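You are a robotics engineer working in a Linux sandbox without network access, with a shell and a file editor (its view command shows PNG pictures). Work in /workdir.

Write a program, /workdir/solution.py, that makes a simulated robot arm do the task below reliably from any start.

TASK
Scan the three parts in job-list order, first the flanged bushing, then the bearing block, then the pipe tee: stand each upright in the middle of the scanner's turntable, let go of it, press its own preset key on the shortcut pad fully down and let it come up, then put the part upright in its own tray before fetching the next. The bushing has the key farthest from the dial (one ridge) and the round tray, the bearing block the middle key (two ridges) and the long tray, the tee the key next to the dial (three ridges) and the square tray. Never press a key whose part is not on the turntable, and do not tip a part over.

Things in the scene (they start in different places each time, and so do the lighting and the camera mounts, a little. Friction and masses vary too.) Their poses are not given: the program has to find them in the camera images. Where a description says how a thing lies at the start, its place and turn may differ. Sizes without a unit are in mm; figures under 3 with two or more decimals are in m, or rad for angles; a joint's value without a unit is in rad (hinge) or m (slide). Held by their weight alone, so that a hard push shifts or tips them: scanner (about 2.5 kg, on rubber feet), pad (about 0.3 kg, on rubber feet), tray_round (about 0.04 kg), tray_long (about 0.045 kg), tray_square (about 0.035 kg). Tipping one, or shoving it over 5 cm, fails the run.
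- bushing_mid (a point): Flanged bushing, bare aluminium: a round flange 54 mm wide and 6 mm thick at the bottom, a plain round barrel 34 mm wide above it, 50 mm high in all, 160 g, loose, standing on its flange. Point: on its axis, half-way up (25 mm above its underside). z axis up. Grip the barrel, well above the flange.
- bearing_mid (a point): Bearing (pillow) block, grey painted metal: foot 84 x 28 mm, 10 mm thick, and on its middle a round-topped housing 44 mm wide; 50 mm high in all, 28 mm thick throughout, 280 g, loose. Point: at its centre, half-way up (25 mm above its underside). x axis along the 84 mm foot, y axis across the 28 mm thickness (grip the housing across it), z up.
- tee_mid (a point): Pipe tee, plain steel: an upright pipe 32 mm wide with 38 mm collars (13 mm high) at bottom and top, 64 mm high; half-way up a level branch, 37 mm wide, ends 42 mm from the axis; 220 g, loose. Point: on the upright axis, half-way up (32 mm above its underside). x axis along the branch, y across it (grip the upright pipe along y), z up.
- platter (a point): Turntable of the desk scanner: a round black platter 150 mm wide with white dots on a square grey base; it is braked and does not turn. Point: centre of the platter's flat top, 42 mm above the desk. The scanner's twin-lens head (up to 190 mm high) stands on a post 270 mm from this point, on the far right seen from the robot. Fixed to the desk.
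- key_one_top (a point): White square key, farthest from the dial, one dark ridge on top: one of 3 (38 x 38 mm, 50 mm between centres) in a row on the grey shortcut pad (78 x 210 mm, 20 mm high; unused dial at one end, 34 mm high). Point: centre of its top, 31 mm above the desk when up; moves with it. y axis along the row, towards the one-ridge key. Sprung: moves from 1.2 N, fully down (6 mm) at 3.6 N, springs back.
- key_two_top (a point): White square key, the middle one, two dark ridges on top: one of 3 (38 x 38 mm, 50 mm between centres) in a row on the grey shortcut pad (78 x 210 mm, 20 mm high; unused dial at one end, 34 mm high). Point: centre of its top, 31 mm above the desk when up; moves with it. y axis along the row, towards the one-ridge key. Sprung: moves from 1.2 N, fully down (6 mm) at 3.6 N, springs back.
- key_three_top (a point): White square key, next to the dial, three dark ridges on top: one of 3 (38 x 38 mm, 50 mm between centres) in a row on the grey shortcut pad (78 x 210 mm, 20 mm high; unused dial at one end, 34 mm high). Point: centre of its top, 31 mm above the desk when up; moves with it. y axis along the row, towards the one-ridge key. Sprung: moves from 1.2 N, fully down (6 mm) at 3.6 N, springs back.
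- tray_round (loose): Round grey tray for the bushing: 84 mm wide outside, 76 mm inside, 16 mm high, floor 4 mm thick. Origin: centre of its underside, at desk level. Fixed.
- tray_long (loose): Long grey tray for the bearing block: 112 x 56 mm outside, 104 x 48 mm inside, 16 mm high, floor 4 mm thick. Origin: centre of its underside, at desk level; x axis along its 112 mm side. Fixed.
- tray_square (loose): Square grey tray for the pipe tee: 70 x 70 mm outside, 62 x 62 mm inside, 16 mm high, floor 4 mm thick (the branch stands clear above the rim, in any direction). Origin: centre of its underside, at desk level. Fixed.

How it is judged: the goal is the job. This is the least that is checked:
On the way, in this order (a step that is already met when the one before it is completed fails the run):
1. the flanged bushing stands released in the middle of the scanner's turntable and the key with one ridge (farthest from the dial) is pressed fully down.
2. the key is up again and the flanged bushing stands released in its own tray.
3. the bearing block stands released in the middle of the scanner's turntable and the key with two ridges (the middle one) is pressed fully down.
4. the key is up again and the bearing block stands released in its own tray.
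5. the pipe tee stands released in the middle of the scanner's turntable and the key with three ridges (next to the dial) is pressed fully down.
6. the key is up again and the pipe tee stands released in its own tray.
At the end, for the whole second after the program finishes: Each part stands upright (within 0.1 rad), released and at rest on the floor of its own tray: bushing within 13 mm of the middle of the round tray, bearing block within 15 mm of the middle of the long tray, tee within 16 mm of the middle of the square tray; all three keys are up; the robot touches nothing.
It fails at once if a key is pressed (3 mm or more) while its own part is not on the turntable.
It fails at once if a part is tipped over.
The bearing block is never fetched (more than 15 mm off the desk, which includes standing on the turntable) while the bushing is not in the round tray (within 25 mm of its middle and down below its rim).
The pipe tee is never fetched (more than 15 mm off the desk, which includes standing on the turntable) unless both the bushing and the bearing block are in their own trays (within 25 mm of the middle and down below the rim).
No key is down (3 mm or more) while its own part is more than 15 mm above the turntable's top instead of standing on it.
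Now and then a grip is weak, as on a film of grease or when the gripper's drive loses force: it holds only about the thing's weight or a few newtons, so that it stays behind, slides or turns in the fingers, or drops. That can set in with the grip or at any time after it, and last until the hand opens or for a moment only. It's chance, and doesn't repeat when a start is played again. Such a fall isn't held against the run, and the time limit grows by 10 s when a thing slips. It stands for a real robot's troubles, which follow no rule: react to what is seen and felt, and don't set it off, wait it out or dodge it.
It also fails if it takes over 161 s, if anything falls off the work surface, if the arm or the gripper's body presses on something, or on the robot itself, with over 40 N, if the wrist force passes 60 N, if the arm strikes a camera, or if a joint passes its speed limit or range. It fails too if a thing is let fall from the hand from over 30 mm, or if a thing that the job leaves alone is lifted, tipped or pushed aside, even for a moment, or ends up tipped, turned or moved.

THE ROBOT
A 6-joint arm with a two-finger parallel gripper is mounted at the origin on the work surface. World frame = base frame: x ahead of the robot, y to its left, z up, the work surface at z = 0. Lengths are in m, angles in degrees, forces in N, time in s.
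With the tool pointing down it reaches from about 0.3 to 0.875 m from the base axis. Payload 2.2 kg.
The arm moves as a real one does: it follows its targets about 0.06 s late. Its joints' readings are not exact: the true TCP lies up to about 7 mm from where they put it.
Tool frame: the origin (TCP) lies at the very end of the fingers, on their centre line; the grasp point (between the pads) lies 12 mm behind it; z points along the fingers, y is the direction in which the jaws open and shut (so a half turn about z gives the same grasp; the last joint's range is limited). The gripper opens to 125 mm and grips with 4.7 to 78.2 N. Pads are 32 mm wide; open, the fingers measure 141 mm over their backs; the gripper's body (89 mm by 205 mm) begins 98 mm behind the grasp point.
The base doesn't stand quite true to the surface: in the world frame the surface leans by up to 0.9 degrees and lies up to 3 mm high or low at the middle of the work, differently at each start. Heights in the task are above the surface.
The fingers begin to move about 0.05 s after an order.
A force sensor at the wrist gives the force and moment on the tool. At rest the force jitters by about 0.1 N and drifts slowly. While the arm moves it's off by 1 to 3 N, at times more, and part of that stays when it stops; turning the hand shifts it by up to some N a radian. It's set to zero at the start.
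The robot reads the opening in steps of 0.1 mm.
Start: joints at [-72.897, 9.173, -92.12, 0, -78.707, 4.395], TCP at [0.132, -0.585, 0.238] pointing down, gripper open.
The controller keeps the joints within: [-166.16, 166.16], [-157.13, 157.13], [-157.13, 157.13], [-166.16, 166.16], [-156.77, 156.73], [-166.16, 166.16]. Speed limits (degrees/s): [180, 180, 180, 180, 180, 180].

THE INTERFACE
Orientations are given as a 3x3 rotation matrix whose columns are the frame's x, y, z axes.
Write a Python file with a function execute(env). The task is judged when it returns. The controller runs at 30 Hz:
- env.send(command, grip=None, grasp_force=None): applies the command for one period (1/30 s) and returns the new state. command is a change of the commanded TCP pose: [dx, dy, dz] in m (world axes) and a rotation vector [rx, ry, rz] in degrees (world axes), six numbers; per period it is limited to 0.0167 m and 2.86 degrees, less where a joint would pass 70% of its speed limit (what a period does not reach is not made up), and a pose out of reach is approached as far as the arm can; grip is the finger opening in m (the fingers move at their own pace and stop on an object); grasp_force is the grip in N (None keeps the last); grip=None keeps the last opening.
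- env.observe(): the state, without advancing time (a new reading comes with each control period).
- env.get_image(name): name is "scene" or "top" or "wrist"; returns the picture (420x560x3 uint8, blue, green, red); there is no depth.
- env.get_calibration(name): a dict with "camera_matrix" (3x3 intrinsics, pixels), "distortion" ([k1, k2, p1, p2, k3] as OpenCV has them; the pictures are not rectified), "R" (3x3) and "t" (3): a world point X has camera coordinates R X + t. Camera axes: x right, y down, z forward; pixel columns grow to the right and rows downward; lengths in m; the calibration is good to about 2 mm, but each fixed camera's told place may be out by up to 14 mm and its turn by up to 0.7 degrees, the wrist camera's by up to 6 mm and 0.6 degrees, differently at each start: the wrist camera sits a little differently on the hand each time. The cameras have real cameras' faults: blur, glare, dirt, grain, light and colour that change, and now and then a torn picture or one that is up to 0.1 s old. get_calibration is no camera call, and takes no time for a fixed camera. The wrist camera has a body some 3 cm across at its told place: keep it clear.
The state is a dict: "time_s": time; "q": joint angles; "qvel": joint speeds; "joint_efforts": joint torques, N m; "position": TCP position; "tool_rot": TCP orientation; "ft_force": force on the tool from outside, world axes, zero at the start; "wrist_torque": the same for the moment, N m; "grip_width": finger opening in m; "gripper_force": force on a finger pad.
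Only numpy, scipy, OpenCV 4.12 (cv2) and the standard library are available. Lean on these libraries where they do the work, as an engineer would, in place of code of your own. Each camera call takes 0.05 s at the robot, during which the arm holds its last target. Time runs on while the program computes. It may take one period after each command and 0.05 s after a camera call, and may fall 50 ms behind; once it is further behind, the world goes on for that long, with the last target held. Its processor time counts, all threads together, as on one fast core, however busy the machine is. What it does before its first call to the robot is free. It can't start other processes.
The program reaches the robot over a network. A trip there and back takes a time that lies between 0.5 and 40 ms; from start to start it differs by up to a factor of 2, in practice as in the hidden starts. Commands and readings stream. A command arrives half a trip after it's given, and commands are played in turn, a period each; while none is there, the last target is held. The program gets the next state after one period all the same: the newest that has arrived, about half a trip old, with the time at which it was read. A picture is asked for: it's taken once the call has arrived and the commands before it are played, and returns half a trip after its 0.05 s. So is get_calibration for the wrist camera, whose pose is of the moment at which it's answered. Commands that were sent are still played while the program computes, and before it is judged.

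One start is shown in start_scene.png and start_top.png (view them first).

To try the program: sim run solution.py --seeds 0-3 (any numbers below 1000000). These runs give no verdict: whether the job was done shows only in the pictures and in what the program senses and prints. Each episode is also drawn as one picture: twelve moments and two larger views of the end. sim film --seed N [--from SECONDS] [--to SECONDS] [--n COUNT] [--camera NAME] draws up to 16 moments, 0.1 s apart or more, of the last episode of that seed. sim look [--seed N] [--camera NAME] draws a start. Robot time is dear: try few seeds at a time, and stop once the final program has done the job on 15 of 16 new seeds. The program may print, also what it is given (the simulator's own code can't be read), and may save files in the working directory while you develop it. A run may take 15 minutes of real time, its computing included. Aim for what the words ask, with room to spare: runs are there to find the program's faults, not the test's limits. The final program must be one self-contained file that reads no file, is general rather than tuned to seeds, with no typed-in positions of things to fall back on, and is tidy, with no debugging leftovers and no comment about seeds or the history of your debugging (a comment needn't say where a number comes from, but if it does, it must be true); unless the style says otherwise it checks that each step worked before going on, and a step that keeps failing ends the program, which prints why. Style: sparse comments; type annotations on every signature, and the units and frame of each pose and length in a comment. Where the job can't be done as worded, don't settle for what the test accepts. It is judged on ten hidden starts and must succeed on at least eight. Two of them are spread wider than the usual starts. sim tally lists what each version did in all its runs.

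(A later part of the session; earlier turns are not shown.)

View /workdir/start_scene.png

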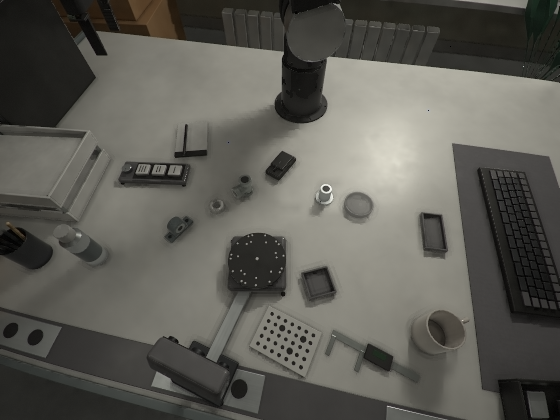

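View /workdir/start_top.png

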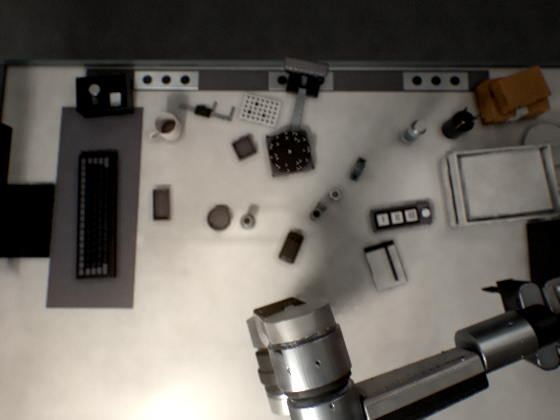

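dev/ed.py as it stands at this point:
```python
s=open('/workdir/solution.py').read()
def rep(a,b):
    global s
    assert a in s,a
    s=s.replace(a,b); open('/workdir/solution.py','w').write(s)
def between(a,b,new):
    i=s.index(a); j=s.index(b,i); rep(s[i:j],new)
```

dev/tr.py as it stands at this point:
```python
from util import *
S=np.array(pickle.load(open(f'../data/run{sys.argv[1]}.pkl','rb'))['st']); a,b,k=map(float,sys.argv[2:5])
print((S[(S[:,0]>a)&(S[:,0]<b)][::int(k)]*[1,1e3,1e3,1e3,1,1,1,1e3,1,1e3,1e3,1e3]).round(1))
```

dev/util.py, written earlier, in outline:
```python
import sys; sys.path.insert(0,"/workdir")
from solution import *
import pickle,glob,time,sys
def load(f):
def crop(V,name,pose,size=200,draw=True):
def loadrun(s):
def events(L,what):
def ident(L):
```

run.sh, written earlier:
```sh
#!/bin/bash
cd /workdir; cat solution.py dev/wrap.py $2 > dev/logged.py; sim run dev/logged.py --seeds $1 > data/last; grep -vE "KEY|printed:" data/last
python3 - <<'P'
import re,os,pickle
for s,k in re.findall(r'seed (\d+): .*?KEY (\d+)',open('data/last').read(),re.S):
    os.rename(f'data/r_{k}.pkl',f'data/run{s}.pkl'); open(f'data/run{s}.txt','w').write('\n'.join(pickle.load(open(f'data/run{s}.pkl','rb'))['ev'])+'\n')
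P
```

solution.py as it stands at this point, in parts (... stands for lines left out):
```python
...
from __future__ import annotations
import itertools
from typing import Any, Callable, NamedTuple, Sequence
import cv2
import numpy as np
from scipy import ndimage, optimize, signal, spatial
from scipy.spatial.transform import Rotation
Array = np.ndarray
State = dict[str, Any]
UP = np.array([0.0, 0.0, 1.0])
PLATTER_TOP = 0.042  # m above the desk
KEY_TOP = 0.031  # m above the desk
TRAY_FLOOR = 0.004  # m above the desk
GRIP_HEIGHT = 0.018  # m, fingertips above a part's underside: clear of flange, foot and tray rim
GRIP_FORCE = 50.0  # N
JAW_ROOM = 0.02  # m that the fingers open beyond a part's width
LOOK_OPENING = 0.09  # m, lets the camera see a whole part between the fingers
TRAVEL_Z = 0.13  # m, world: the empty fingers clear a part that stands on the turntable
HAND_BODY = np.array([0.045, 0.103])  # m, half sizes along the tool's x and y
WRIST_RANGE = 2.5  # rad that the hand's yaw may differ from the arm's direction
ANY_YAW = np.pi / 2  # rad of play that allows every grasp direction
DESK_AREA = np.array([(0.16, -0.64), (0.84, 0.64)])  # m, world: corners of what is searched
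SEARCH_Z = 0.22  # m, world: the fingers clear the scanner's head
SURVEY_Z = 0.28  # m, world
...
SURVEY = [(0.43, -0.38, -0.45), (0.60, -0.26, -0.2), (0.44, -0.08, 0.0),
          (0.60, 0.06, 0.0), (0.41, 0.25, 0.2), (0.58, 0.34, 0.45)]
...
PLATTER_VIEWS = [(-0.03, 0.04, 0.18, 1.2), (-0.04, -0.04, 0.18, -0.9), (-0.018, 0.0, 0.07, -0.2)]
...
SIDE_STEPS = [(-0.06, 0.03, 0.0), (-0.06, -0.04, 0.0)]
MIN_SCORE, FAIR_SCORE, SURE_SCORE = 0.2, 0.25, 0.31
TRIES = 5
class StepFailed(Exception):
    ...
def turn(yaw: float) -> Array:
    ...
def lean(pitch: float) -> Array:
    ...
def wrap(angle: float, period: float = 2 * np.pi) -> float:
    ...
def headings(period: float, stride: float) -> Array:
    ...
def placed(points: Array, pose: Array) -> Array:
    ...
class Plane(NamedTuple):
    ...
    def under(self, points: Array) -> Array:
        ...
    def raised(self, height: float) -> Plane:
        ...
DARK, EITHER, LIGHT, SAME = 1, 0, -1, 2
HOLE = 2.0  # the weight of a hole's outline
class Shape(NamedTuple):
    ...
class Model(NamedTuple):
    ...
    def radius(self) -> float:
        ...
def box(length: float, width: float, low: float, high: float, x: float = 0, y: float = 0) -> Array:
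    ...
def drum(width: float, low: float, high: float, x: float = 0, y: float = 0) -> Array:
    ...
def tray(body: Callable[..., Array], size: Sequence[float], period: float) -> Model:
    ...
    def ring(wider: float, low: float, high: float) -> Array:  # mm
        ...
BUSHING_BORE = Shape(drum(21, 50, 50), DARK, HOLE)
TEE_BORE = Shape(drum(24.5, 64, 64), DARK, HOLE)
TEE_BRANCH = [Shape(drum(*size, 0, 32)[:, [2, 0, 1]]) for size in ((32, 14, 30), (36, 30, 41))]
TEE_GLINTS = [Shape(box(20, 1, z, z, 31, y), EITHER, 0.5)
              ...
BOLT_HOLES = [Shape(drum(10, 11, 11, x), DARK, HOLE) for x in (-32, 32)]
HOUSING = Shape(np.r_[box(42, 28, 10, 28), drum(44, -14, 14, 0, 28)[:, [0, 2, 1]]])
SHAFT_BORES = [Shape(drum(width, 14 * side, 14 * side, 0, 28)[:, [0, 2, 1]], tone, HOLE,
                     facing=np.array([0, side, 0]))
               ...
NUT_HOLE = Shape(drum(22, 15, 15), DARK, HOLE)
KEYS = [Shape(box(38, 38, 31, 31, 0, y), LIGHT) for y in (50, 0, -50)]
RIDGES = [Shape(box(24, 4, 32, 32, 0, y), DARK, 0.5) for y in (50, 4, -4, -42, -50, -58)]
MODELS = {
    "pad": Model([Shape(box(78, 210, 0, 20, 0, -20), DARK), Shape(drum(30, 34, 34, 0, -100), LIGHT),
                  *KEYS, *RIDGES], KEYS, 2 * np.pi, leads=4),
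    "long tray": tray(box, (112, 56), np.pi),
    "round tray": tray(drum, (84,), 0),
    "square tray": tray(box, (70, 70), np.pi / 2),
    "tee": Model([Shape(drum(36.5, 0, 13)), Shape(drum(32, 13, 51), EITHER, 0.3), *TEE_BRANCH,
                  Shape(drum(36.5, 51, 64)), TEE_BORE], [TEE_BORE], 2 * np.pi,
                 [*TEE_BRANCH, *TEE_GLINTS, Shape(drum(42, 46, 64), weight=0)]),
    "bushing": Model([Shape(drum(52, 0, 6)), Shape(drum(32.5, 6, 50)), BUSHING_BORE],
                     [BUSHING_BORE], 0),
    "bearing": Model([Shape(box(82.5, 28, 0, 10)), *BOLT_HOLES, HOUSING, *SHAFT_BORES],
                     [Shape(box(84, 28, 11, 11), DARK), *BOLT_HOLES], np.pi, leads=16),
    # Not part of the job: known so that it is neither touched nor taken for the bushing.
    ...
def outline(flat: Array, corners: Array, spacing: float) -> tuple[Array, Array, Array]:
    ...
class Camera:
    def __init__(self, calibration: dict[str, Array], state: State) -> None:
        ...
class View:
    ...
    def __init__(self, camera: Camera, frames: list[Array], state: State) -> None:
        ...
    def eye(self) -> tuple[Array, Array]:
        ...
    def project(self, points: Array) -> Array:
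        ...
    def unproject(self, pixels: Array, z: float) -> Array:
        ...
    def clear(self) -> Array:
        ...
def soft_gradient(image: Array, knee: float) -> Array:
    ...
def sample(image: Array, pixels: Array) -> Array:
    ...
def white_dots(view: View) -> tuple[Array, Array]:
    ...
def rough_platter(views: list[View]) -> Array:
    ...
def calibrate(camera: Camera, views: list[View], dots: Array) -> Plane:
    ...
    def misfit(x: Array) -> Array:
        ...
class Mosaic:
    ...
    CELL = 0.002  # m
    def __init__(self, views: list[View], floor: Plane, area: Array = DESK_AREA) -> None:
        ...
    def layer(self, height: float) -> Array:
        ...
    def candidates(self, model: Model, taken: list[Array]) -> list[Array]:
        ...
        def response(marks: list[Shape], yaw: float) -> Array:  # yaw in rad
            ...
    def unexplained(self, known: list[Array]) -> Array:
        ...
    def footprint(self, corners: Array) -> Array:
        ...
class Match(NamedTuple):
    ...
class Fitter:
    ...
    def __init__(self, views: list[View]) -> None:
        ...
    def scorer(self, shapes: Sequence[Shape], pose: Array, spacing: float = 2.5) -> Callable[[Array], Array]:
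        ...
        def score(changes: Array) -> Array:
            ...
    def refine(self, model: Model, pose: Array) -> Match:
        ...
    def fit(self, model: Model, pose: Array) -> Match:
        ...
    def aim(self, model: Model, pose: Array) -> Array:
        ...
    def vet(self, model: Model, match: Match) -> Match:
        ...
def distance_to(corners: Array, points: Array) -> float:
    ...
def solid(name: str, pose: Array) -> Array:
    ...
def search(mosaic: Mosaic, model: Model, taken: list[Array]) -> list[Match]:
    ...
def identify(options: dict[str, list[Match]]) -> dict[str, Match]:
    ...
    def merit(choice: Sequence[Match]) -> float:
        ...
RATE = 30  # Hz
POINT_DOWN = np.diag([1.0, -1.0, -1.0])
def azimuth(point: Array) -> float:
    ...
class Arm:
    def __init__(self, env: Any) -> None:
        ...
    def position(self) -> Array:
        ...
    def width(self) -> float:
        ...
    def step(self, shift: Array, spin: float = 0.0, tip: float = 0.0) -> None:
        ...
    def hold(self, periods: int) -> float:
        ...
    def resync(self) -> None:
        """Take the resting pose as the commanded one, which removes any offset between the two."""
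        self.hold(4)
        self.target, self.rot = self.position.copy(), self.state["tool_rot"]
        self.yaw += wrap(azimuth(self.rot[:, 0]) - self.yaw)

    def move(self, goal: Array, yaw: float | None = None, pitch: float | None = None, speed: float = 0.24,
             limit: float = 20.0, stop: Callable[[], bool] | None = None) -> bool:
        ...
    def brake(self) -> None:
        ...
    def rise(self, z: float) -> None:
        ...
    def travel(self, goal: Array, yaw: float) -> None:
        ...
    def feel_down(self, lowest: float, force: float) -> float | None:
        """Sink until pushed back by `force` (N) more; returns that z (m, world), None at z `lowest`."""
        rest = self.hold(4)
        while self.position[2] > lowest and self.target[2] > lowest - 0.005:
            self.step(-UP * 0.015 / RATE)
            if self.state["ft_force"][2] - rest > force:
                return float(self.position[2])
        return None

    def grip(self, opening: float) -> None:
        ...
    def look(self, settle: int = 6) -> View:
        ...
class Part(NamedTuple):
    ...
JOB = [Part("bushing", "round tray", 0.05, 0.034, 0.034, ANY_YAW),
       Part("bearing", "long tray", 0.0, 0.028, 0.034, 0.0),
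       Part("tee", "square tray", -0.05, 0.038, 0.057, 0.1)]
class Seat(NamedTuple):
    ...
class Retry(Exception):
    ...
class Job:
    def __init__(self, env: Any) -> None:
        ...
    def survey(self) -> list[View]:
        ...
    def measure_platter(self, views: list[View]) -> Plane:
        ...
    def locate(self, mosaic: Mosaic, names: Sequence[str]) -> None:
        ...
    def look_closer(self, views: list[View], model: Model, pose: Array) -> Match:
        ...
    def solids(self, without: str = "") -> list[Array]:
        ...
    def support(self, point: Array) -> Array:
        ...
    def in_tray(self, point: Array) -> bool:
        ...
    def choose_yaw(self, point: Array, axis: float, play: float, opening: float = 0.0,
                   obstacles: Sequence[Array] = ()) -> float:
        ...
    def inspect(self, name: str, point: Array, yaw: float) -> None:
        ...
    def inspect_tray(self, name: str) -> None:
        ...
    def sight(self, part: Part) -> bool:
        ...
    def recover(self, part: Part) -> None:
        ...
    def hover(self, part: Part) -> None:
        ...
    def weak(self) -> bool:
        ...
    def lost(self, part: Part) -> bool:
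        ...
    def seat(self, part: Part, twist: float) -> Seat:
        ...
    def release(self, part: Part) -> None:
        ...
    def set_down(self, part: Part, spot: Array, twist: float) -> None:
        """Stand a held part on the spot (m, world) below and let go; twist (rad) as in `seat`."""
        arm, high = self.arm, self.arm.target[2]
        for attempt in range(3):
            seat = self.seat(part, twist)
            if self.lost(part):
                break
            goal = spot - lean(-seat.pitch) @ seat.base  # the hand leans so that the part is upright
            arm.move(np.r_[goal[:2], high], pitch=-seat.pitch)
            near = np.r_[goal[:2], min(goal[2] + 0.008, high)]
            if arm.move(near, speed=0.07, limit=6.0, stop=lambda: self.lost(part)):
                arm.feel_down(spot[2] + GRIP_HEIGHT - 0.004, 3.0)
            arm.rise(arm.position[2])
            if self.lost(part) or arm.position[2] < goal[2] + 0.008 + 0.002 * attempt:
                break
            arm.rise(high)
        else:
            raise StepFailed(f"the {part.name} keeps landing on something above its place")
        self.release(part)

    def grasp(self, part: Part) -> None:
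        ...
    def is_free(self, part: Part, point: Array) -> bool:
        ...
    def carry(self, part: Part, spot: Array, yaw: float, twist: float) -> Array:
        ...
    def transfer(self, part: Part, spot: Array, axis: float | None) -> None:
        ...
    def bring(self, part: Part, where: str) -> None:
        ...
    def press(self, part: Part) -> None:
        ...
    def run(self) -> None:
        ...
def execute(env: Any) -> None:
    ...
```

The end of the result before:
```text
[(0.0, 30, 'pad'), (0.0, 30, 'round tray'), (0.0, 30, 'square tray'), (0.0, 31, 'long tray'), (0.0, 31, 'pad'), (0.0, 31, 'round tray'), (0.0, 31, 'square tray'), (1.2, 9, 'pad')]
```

```bash
cd /workdir/dev; python3 - <<'E'
from ed import *
rep('''        self.hold(4)
        self.target, self.rot = self.position.copy(), self.state["tool_rot"]
''','''        positions = []
        for _ in range(12):  # about one period of the arm's sway
            self.hold(1)
            positions.append(self.position)
        self.target, self.rot = np.mean(positions, axis=0), self.state["tool_rot"]
''')
E
sed -i 's/\[2,3,4,8\]/[3,4,5]/' fault.py; ./run.sh 40-42 dev/fault.py; grep -E "carry|recover|seat" ../data/run4{0,1,2}.txt | grep -B3 -A1 -E "recover|,0\.0[1-4][0-9]+,|,-?0\.[1-5][0-9]+\)" | cut -c9-150
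```

```text
seed 40: ran (151.33 s, 5.56 s of it while the program computed)
  peaks (forces smoothed over 0.04 s; joint_speed as a share of its limit): {'wrist_N': 14.09, 'joint_speed': 0.56}
    Taking the bushing to the turntable: the grip was weak or slipped, so it was put down.
    INJECT 43.7 3
    Taking the bushing to the turntable: the grip was weak or slipped, so it was put down.
    Taking the bushing to the turntable: the grip was weak or slipped, so it was put down.
    INJECT 134.0 4
    Taking the tee to the square tray: the grip was weak or slipped, so it was put down.
    All three parts are scanned and in their trays.
seed 41: ran (91.68 s, 6.16 s of it while the program computed)
  peaks (forces smoothed over 0.04 s; joint_speed as a share of its limit): {'wrist_N': 13.65, 'joint_speed': 0.52}
    Taking the bushing to the turntable: the grip was weak or slipped, so it was put down.
    INJECT 62.1 4
    Taking the bushing to the round tray: the grip was weak or slipped, so it was put down.
    INJECT 82.4 4
    Stopped: the bearing was lost, or does not stand upright.
seed 42: ran (46.37 s, 5.17 s of it while the program computed)
  peaks (forces smoothed over 0.04 s; joint_speed as a share of its limit): {'wrist_N': 15.27, 'joint_speed': 0.51}
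    INJECT 37.1 3
    Stopped: the bushing keeps landing on something above its place.
seed 40 drawn, picture: /workdir/pics/film_65_40.png
seed 41 drawn, picture: /workdir/pics/film_65_41.png
seed 42 drawn, picture: /workdir/pics/film_65_42.png
3 run
run40.txt:  35.2-  35.7 v13 carry(bushing [590.3, -8.6, 39.0] 0.0000 -0.0000) -> [531.3, -151.0, -1.9]
run40.txt:  35.7-  36.0 v14 seat(bushing -0.0000) -> ([0.0, 0.0, -18.0],-0.0000,0.0000)
run40.txt:  42.6-  42.9 v17 seat(bushing -0.0000) -> ([-1.0, 0.0, -20.0],0.0020,0.0000)
run40.txt:  43.9-  44.2 v18 seat(bushing -0.0000) -> ([-1.0, 0.0, -40.0],0.0220,0.0000)
run40.txt:  41.5-  44.2 v18 carry(bushing [590.3, -8.6, 39.0] 0.0000 -0.0000) -> [578.7, -36.2, 39.2]
run40.txt:  44.2-  44.5 v19 seat(bushing -0.0000) -> ([-1.0, 0.0, -40.0],0.0220,0.0000)
run40.txt:  50.3-  50.6 v22 seat(bushing 0.9000) -> ([-1.0, 0.0, -24.0],0.0060,0.0000)

run40.txt: 114.8- 118.0 v44 carry(tee [590.3, -8.6, 39.0] -0.1194 6.2832) -> [590.3, -8.6, 39.0]
run40.txt: 118.0- 118.3 v45 seat(tee 6.2832) -> ([0.0, 1.0, -18.0],-0.0000,0.0000)
run40.txt: 133.1- 133.4 v49 seat(tee 6.2832) -> ([0.0, 1.0, -20.0],0.0020,0.0000)
run40.txt: 134.2- 134.5 v50 seat(tee 6.2832) -> ([-10.3, 0.0, -46.9],0.0300,0.2000)
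run40.txt: 132.4- 134.5 v50 carry(tee [318.2, 343.1, 5.2] -0.1194 6.2832) -> [573.6, 12.5, 39.2]
run40.txt: 134.5- 134.9 v51 seat(tee 6.2832) -> ([-10.3, 0.0, -46.9],0.0300,0.2000)
run40.txt: 141.7- 142.0 v54 seat(tee 6.2832) -> ([0.0, 1.0, -20.0],0.0020,0.0000)

run41.txt:  44.0-  47.0 v18 carry(bushing [630.0, 59.4, 40.3] 0.2548 -0.3600) -> [630.0, 59.4, 40.3]
run41.txt:  47.0-  47.3 v19 seat(bushing -0.3600) -> ([0.0, 0.0, -18.0],-0.0000,0.0000)
run41.txt:  61.3-  61.6 v23 seat(bushing -0.3600) -> ([0.0, 0.0, -18.0],-0.0000,0.0000)
run41.txt:  62.3-  62.5 v24 seat(bushing -0.3600) -> ([0.0, 0.0, -38.0],0.0200,0.0000)
run41.txt:  60.7-  62.5 v24 carry(bushing [516.5, 431.5, -2.6] 1.5148 -0.3600) -> [624.6, 79.0, 40.1]
run41.txt:  62.5-  62.9 v25 seat(bushing -0.3600) -> ([0.0, 0.0, -38.0],0.0200,0.0000)
run41.txt:  68.0-  68.3 v28 seat(bushing -0.2700) -> ([0.0, 0.0, -18.0],-0.0000,0.0000)

run41.txt:  82.6-  82.9 v33 seat(bearing 3.1416) -> ([1.0, -1.0, -16.0],-0.0020,0.0000)
run41.txt:  80.9-  82.9 v33 carry(bearing [630.0, 59.4, 40.3] -0.4012 3.1416) -> [689.1, -150.3, 1.1]
run42.txt:  36.0-  36.3 v13 seat(bushing -0.1800) -> ([-1.0, 1.0, -20.0],0.0020,0.0000)
run42.txt:  37.3-  37.6 v14 seat(bushing -0.1800) -> ([5.8, 1.0, -33.3],0.0160,-0.2000)
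run42.txt:  34.9-  38.7 v14 carry(bushing [685.1, -43.0, 40.0] -0.0000 -0.1800) -> [638.8, -58.8, 40.0]
run42.txt:  38.7-  39.0 v15 seat(bushing -0.1800) -> ([2.4, 1.0, -29.8],0.0120,-0.1000)
run42.txt:  40.9-  41.1 v16 seat(bushing -0.1800) -> ([-1.0, 1.0, -32.0],0.0140,0.0000)
run42.txt:  42.9-  43.2 v17 seat(bushing -0.1800) -> ([2.4, 1.0, -29.8],0.0120,-0.1000)
```

```bash
cd /workdir/dev; tail -7 ../data/run42.txt; tail -4 ../data/run41.txt; python3 tr.py 41 82.3 84 3; python3 -c "
from util import *
tile([g[:350] for g,_ in loadrun(41)[0]['views'][32:38]+loadrun(42)[0]['views'][13:17]],3,'m1')"
```

View /workdir/pics/m1.png

```text
  31.1-  34.9 v12 grasp(bushing) -> None
  36.0-  36.3 v13 seat(bushing -0.1800) -> ([-1.0, 1.0, -20.0],0.0020,0.0000)
  37.3-  37.6 v14 seat(bushing -0.1800) -> ([5.8, 1.0, -33.3],0.0160,-0.2000)
  34.9-  38.7 v14 carry(bushing [685.1, -43.0, 40.0] -0.0000 -0.1800) -> [638.8, -58.8, 40.0]
  38.7-  39.0 v15 seat(bushing -0.1800) -> ([2.4, 1.0, -29.8],0.0120,-0.1000)
  40.9-  41.1 v16 seat(bushing -0.1800) -> ([-1.0, 1.0, -32.0],0.0140,0.0000)
  42.9-  43.2 v17 seat(bushing -0.1800) -> ([2.4, 1.0, -29.8],0.0120,-0.1000)
  75.5-  80.9 v31 grasp(bearing) -> None
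  82.0-  82.3 v32 seat(bearing 3.1416) -> ([-1.0, 0.0, -20.0],0.0020,0.0000)
  82.6-  82.9 v33 seat(bearing 3.1416) -> ([1.0, -1.0, -16.0],-0.0020,0.0000)
  80.9-  82.9 v33 carry(bearing [630.0, 59.4, 40.3] -0.4012 3.1416) -> [689.1, -150.3, 1.1]
[[  82.4  689.3 -153.3   83.2   -0.5   -0.4   -3.4   27.9   49.8  -13.8   39.1   15.5]
 [  82.5  689.3 -153.3   83.2   -0.3   -0.6   -3.3   27.9   49.8  -20.9   45.8    4.8]
 [  82.6  690.  -152.9   84.3   -0.1   -1.3   -0.4   29.5    0.   -46.8   46.6  -10.4]
 [  82.7  690.7 -150.7   85.7   -0.1   -0.1    0.2   22.5    0.    52.3   11.    -2.4]
 [  83.   689.1 -150.6   84.2   -0.3   -0.6   -0.1   15.     0.   -29.6   41.2   -1.4]
 [  83.1  689.  -150.3   84.    -0.3   -0.3   -0.3   22.6    0.    20.9   28.4   19.7]
 [  83.2  689.  -150.5   84.    -0.3   -0.7   -0.1   43.1    0.    -3.2   25.2    7.6]
 [  83.3  689.  -150.3   83.9   -0.3   -0.4   -0.1   47.4    0.     2.7   18.5    2.5]
 [  83.4  689.  -150.5   83.9   -0.4   -0.6   -0.    47.9    0.   -16.9   35.7   -9.6]
 [  83.5  689.  -150.3   83.9   -0.3   -0.4   -0.1   47.9    0.    13.    21.7   -8.6]
 [  83.6  688.9 -150.3   83.8    0.6   -0.6   -0.5   48.     0.   -28.9  -53.6    2. ]
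 [  83.7  686.  -149.7   86.8   -1.2   -0.4   -2.2   48.     0.    -0.7   98.7    6.5]
 [  83.8  687.2 -149.9   98.5    0.    -0.3   -0.4   48.     0.     4.9   17.2  -21.7]
 [  83.9  689.4 -150.2  113.2   -0.4   -0.4    0.2   48.     0.     0.2    4.7    2.8]
 [  84.   690.  -150.3  124.5    0.1   -0.3    0.2   48.     0.     9.3   27.6    9.3]]
```

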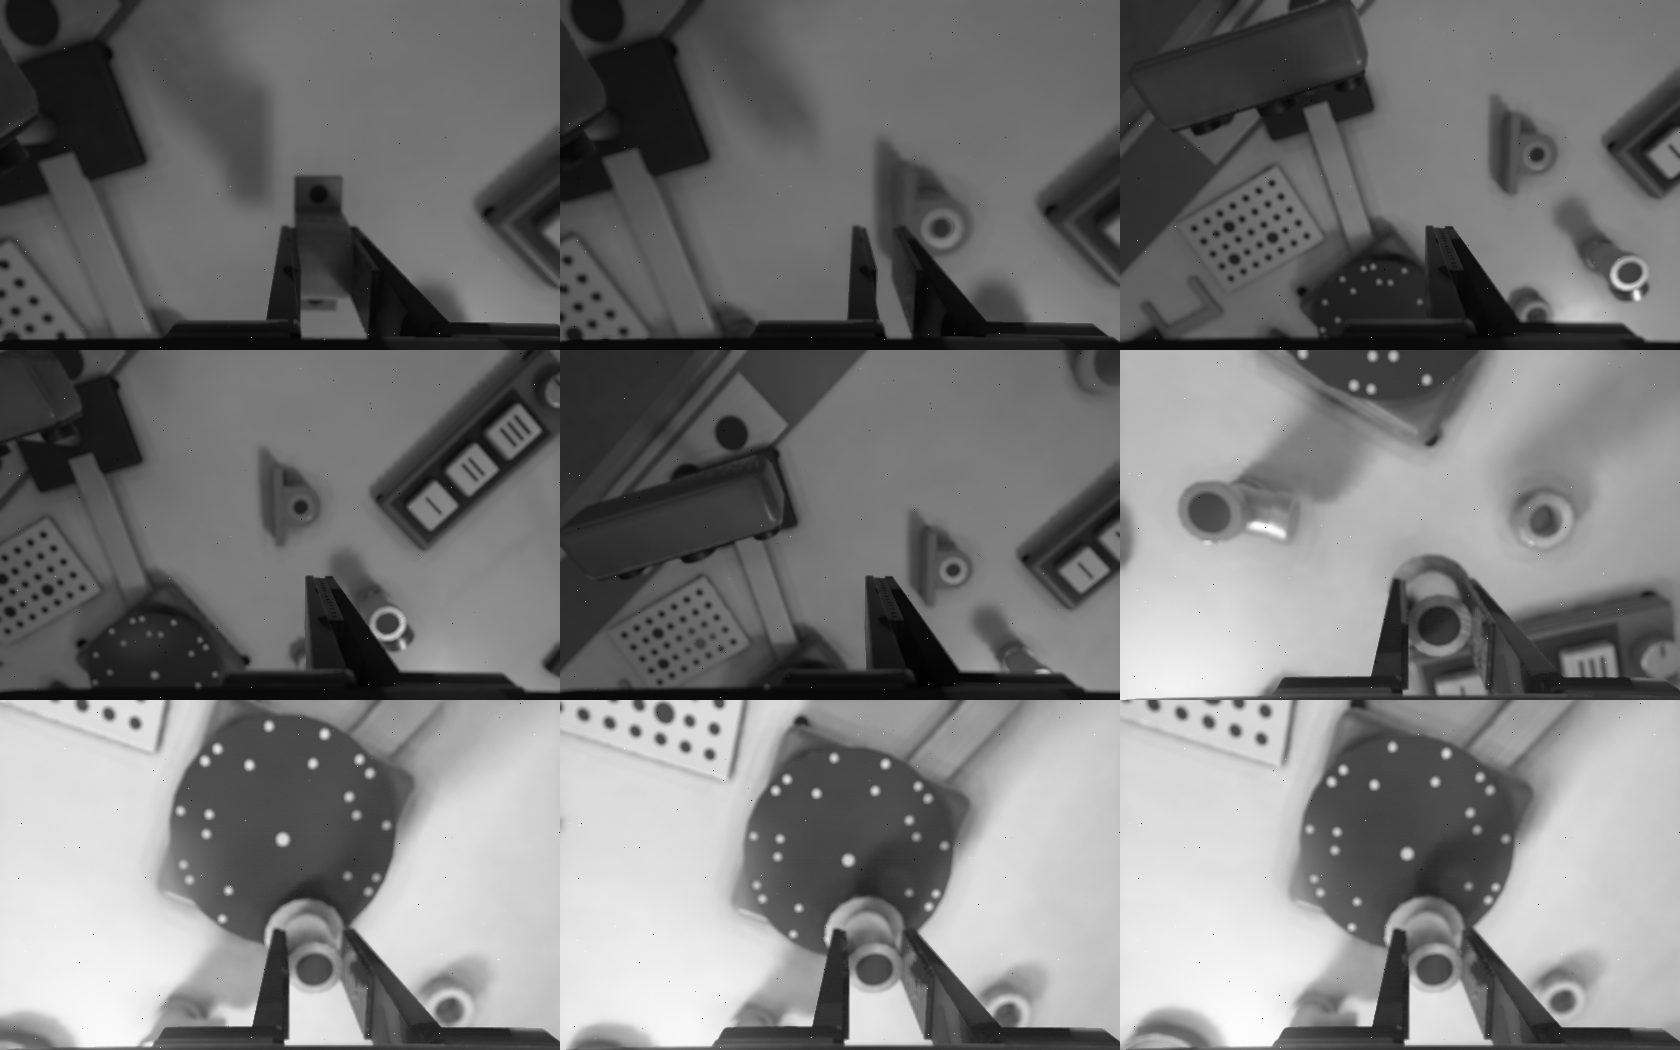

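```bash
cd /workdir/dev; python3 - <<'E'
from ed import *
rep("            near = np.r_[goal[:2], min(goal[2] + 0.008, high)]\n",'''            # The camera shows only roughly how far a part has slid; a tray's rim must not pass for that.
            unsure = seat.slide > 0.007 or (attempt > 0 and not self.in_tray(spot))
            ceiling = goal[2] + (0.024 if unsure else 0.008 + 0.001 * attempt)  # m, world: highest landing
            near = np.r_[goal[:2], min(ceiling, high)]
''')
rep("arm.position[2] < goal[2] + 0.008 + 0.002 * attempt:","arm.position[2] < ceiling:")
E
cd ..; awk 'length>110{print FNR": "length}' solution.py; sim run solution.py --seeds 200-207 | grep -v printed:
```

```text
seed 200: ran (121.75 s, 5.37 s of it while the program computed)
  peaks (forces smoothed over 0.04 s; joint_speed as a share of its limit): {'wrist_N': 15.73, 'joint_speed': 0.52}
    All three parts are scanned and in their trays.
seed 201: ran (121.72 s, 5.62 s of it while the program computed)
  peaks (forces smoothed over 0.04 s; joint_speed as a share of its limit): {'wrist_N': 17.06, 'joint_speed': 0.54}
    All three parts are scanned and in their trays.
seed 202: ran (123.76 s, 6.51 s of it while the program computed)
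  peaks (forces smoothed over 0.04 s; joint_speed as a share of its limit): {'wrist_N': 17.82, 'joint_speed': 0.57}
    All three parts are scanned and in their trays.
seed 203: ran (125.49 s, 5.9 s of it while the program computed)
  peaks (forces smoothed over 0.04 s; joint_speed as a share of its limit): {'wrist_N': 14.56, 'joint_speed': 0.56}
    Taking the bushing to the round tray: the grip was weak or slipped, so it was put down.
    All three parts are scanned and in their trays.
seed 204: ran (111.54 s, 10.12 s of it while the program computed)
  peaks (forces smoothed over 0.04 s; joint_speed as a share of its limit): {'wrist_N': 20.46, 'joint_speed': 0.52}
    Taking the bearing to the turntable: the hand met something on the way down.
    Taking the bearing to the turntable: the hand met something on the way down.
    Taking the bearing to the turntable: the hand met something on the way down.
    Taking the bearing to the turntable: the hand met something on the way down.
    Taking the bearing to the turntable: the hand met something on the way down.
    Stopped: the bearing could not be brought to the turntable.
seed 205: ran (132.36 s, 5.21 s of it while the program computed)
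  peaks (forces smoothed over 0.04 s; joint_speed as a share of its limit): {'wrist_N': 12.17, 'joint_speed': 0.55}
    Taking the bearing to the turntable: the grip was weak or slipped, so it was put down.
    Taking the bearing to the long tray: the grip was weak or slipped, so it was put down.
    All three parts are scanned and in their trays.
seed 206: ran (118.28 s, 5.08 s of it while the program computed)
  peaks (forces smoothed over 0.04 s; joint_speed as a share of its limit): {'wrist_N': 17.86, 'joint_speed': 0.55}
    All three parts are scanned and in their trays.
seed 207: ran (123.43 s, 5.67 s of it while the program computed)
  peaks (forces smoothed over 0.04 s; joint_speed as a share of its limit): {'wrist_N': 17.84, 'joint_speed': 0.57}
    All three parts are scanned and in their trays.
seed 200 drawn, picture: /workdir/pics/film_73_200.png
seed 201 drawn, picture: /workdir/pics/film_73_201.png
seed 202 drawn, picture: /workdir/pics/film_73_202.png
seed 203 drawn, picture: /workdir/pics/film_73_203.png
seed 204 drawn, picture: /workdir/pics/film_73_204.png
seed 205 drawn, picture: /workdir/pics/film_73_205.png
seed 206 drawn, picture: /workdir/pics/film_73_206.png
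seed 207 drawn, picture: /workdir/pics/film_73_207.png
8 run
```

```bash
cd /workdir; sim film --seed 204 --from 62 --to 70 --n 16 --camera scene; cp $(ls -t pics/part_* | head -1) pics/m0.png
```

View /workdir/pics/film_73_204.png

View /workdir/pics/m0.png

```text
picture: /workdir/pics/part_4_204.png
```

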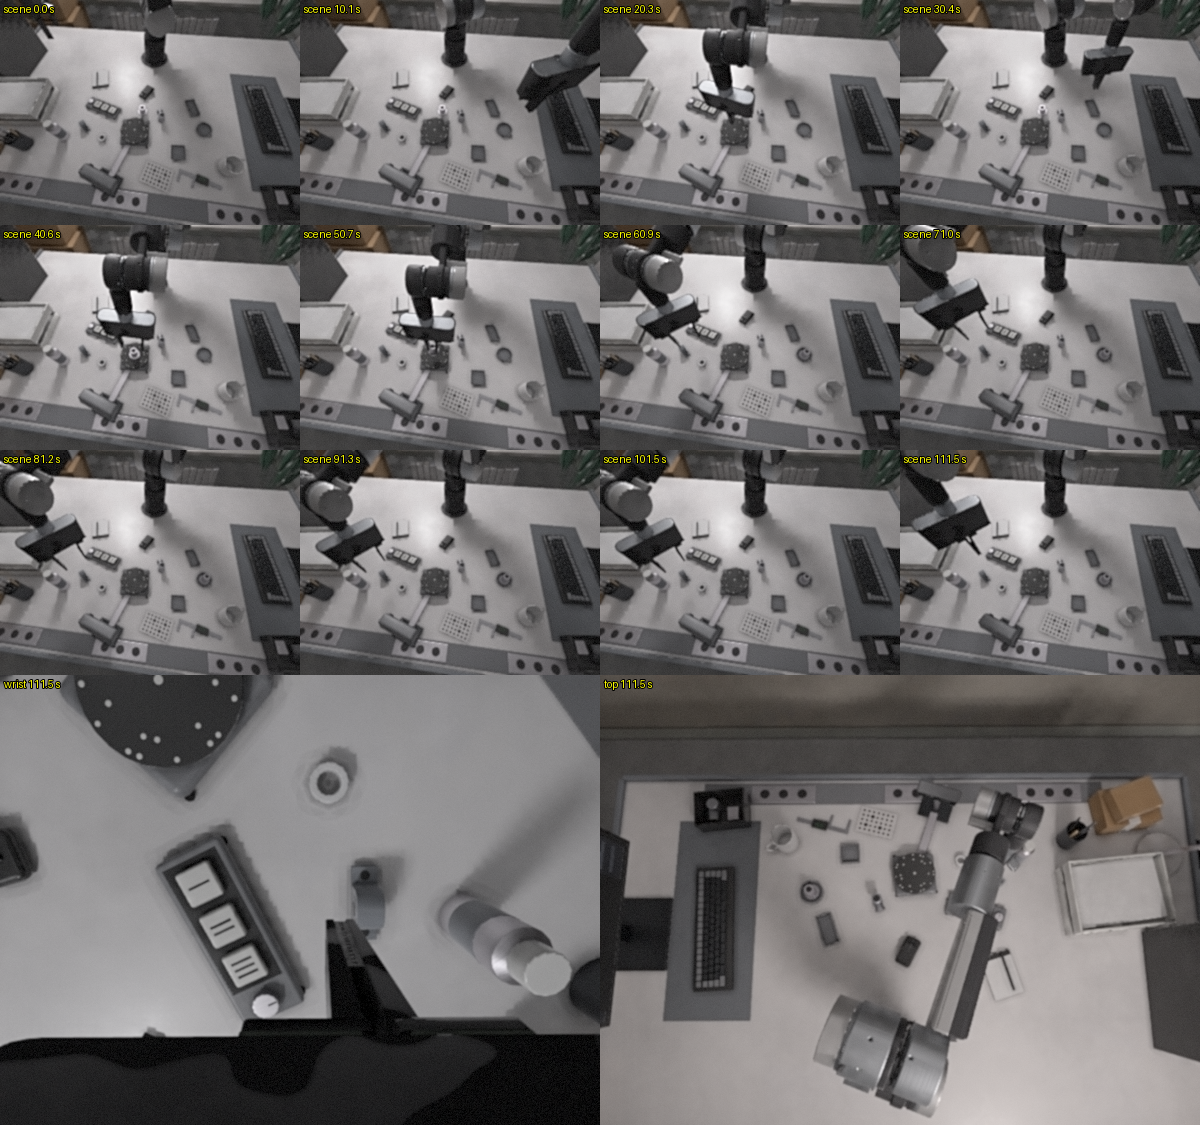

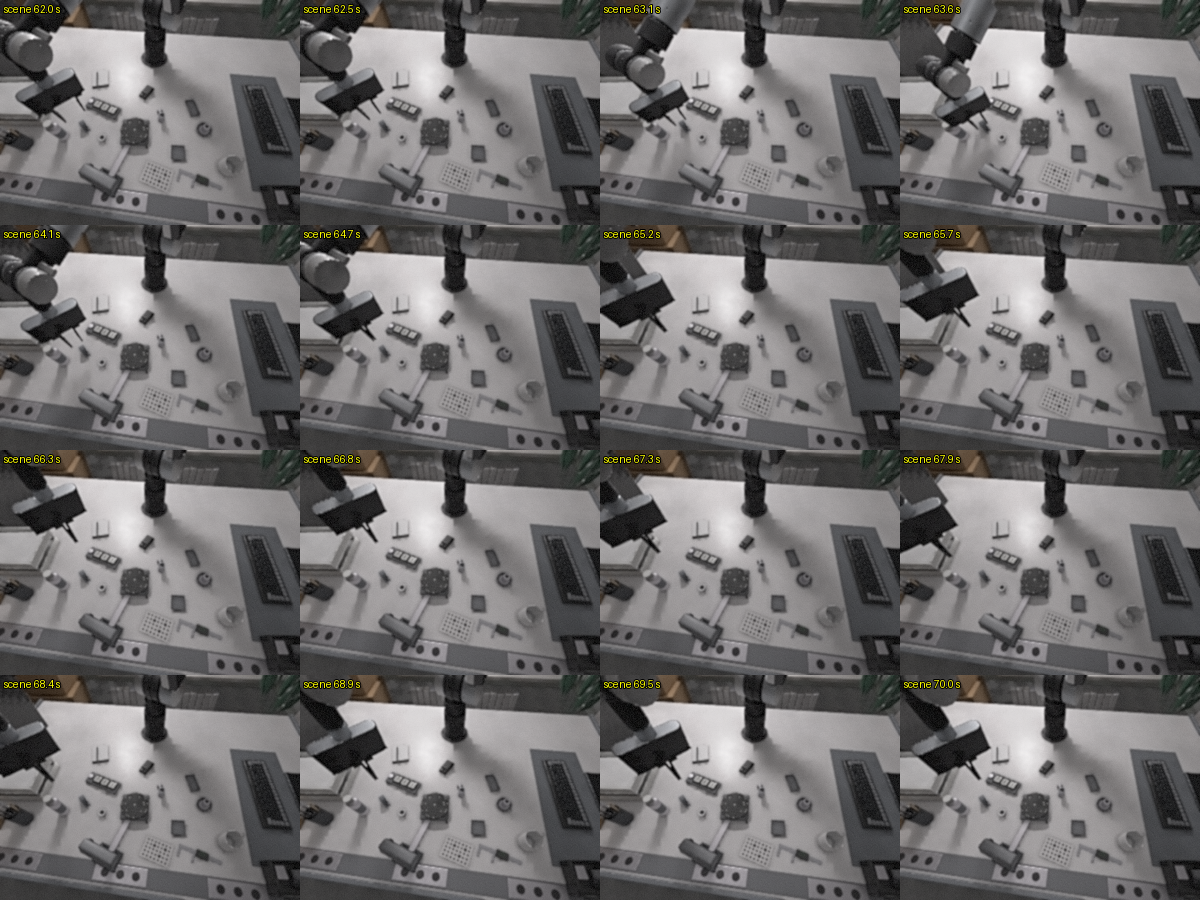

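```bash
cd /workdir/dev; cp ../solution.py v4.py; printf '\nJob.run=lambda s:None\n' > only.py; ./run.sh 204 dev/only.py | head -1; cat > t18.py <<'E'
from util import *
T=[]
for s in ['204','41','o0','o1','o2','o5','o6','o9','o20','o22','28','31']:
    L,V=loadrun(s); P=ident(L); c,sl=eval([e for _,e in events(L,'')if 'survey' in e or 'measure_pl' in e][0].split('->')[1]); D=Plane(np.array(c)/1e3,np.array(sl)/1e3).raised(-.042)
    M=Mosaic(V[:9],D); K=[drum(190,0,42)+D.centre]+[solid(n,p) for n,p in P.items()]; C=M.unexplained(K)
    near=[cv2.dilate((np.linalg.norm(v.edges,axis=2)>.42).astype('f4')*m,cv2.getStructuringElement(2,(17,17))) for v,m in zip(M.views,M.masks)]
    G=M.grid[::2,::2]; tall=False
    for h in (.13,.17):
        free=0;n=0
        for v,m,b in zip(M.views,M.masks,near):
            u=v.project(D.raised(h).under(G)); seen=sample(m,u)>.99; n=n+seen; free=free+(seen&(sample(b,u)<.5))
        tall=tall|((free==0)&(n>=2))
    Q=G[tall]; Q=Q[spatial.cKDTree(C).query(Q)[0]<.025]
    im=np.zeros((340,640,3),'u1')
    for A,col in ((C,(130,130,130)),(Q,(0,0,255))):
        for x,y in A: cv2.circle(im,(int((.64-y)*500),int((.84-x)*500)),1,col,-1)
    for k in K: cv2.polylines(im,[cv2.convexHull((([.64,.84]-k[:,1::-1])*500).astype('i4'))],True,(0,200,255))
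    T.append(cv2.resize(im,None,fx=.87,fy=.87,interpolation=3))
    if s=='204': tile([g[:350] for g,_ in L['views'][:9]],3,'m1')
tile(T,3)
E
python3 t18.py
```

View /workdir/pics/m0.png

View /workdir/pics/m1.png

```text
seed 204: ran (26.56 s, 5.08 s of it while the program computed)
```

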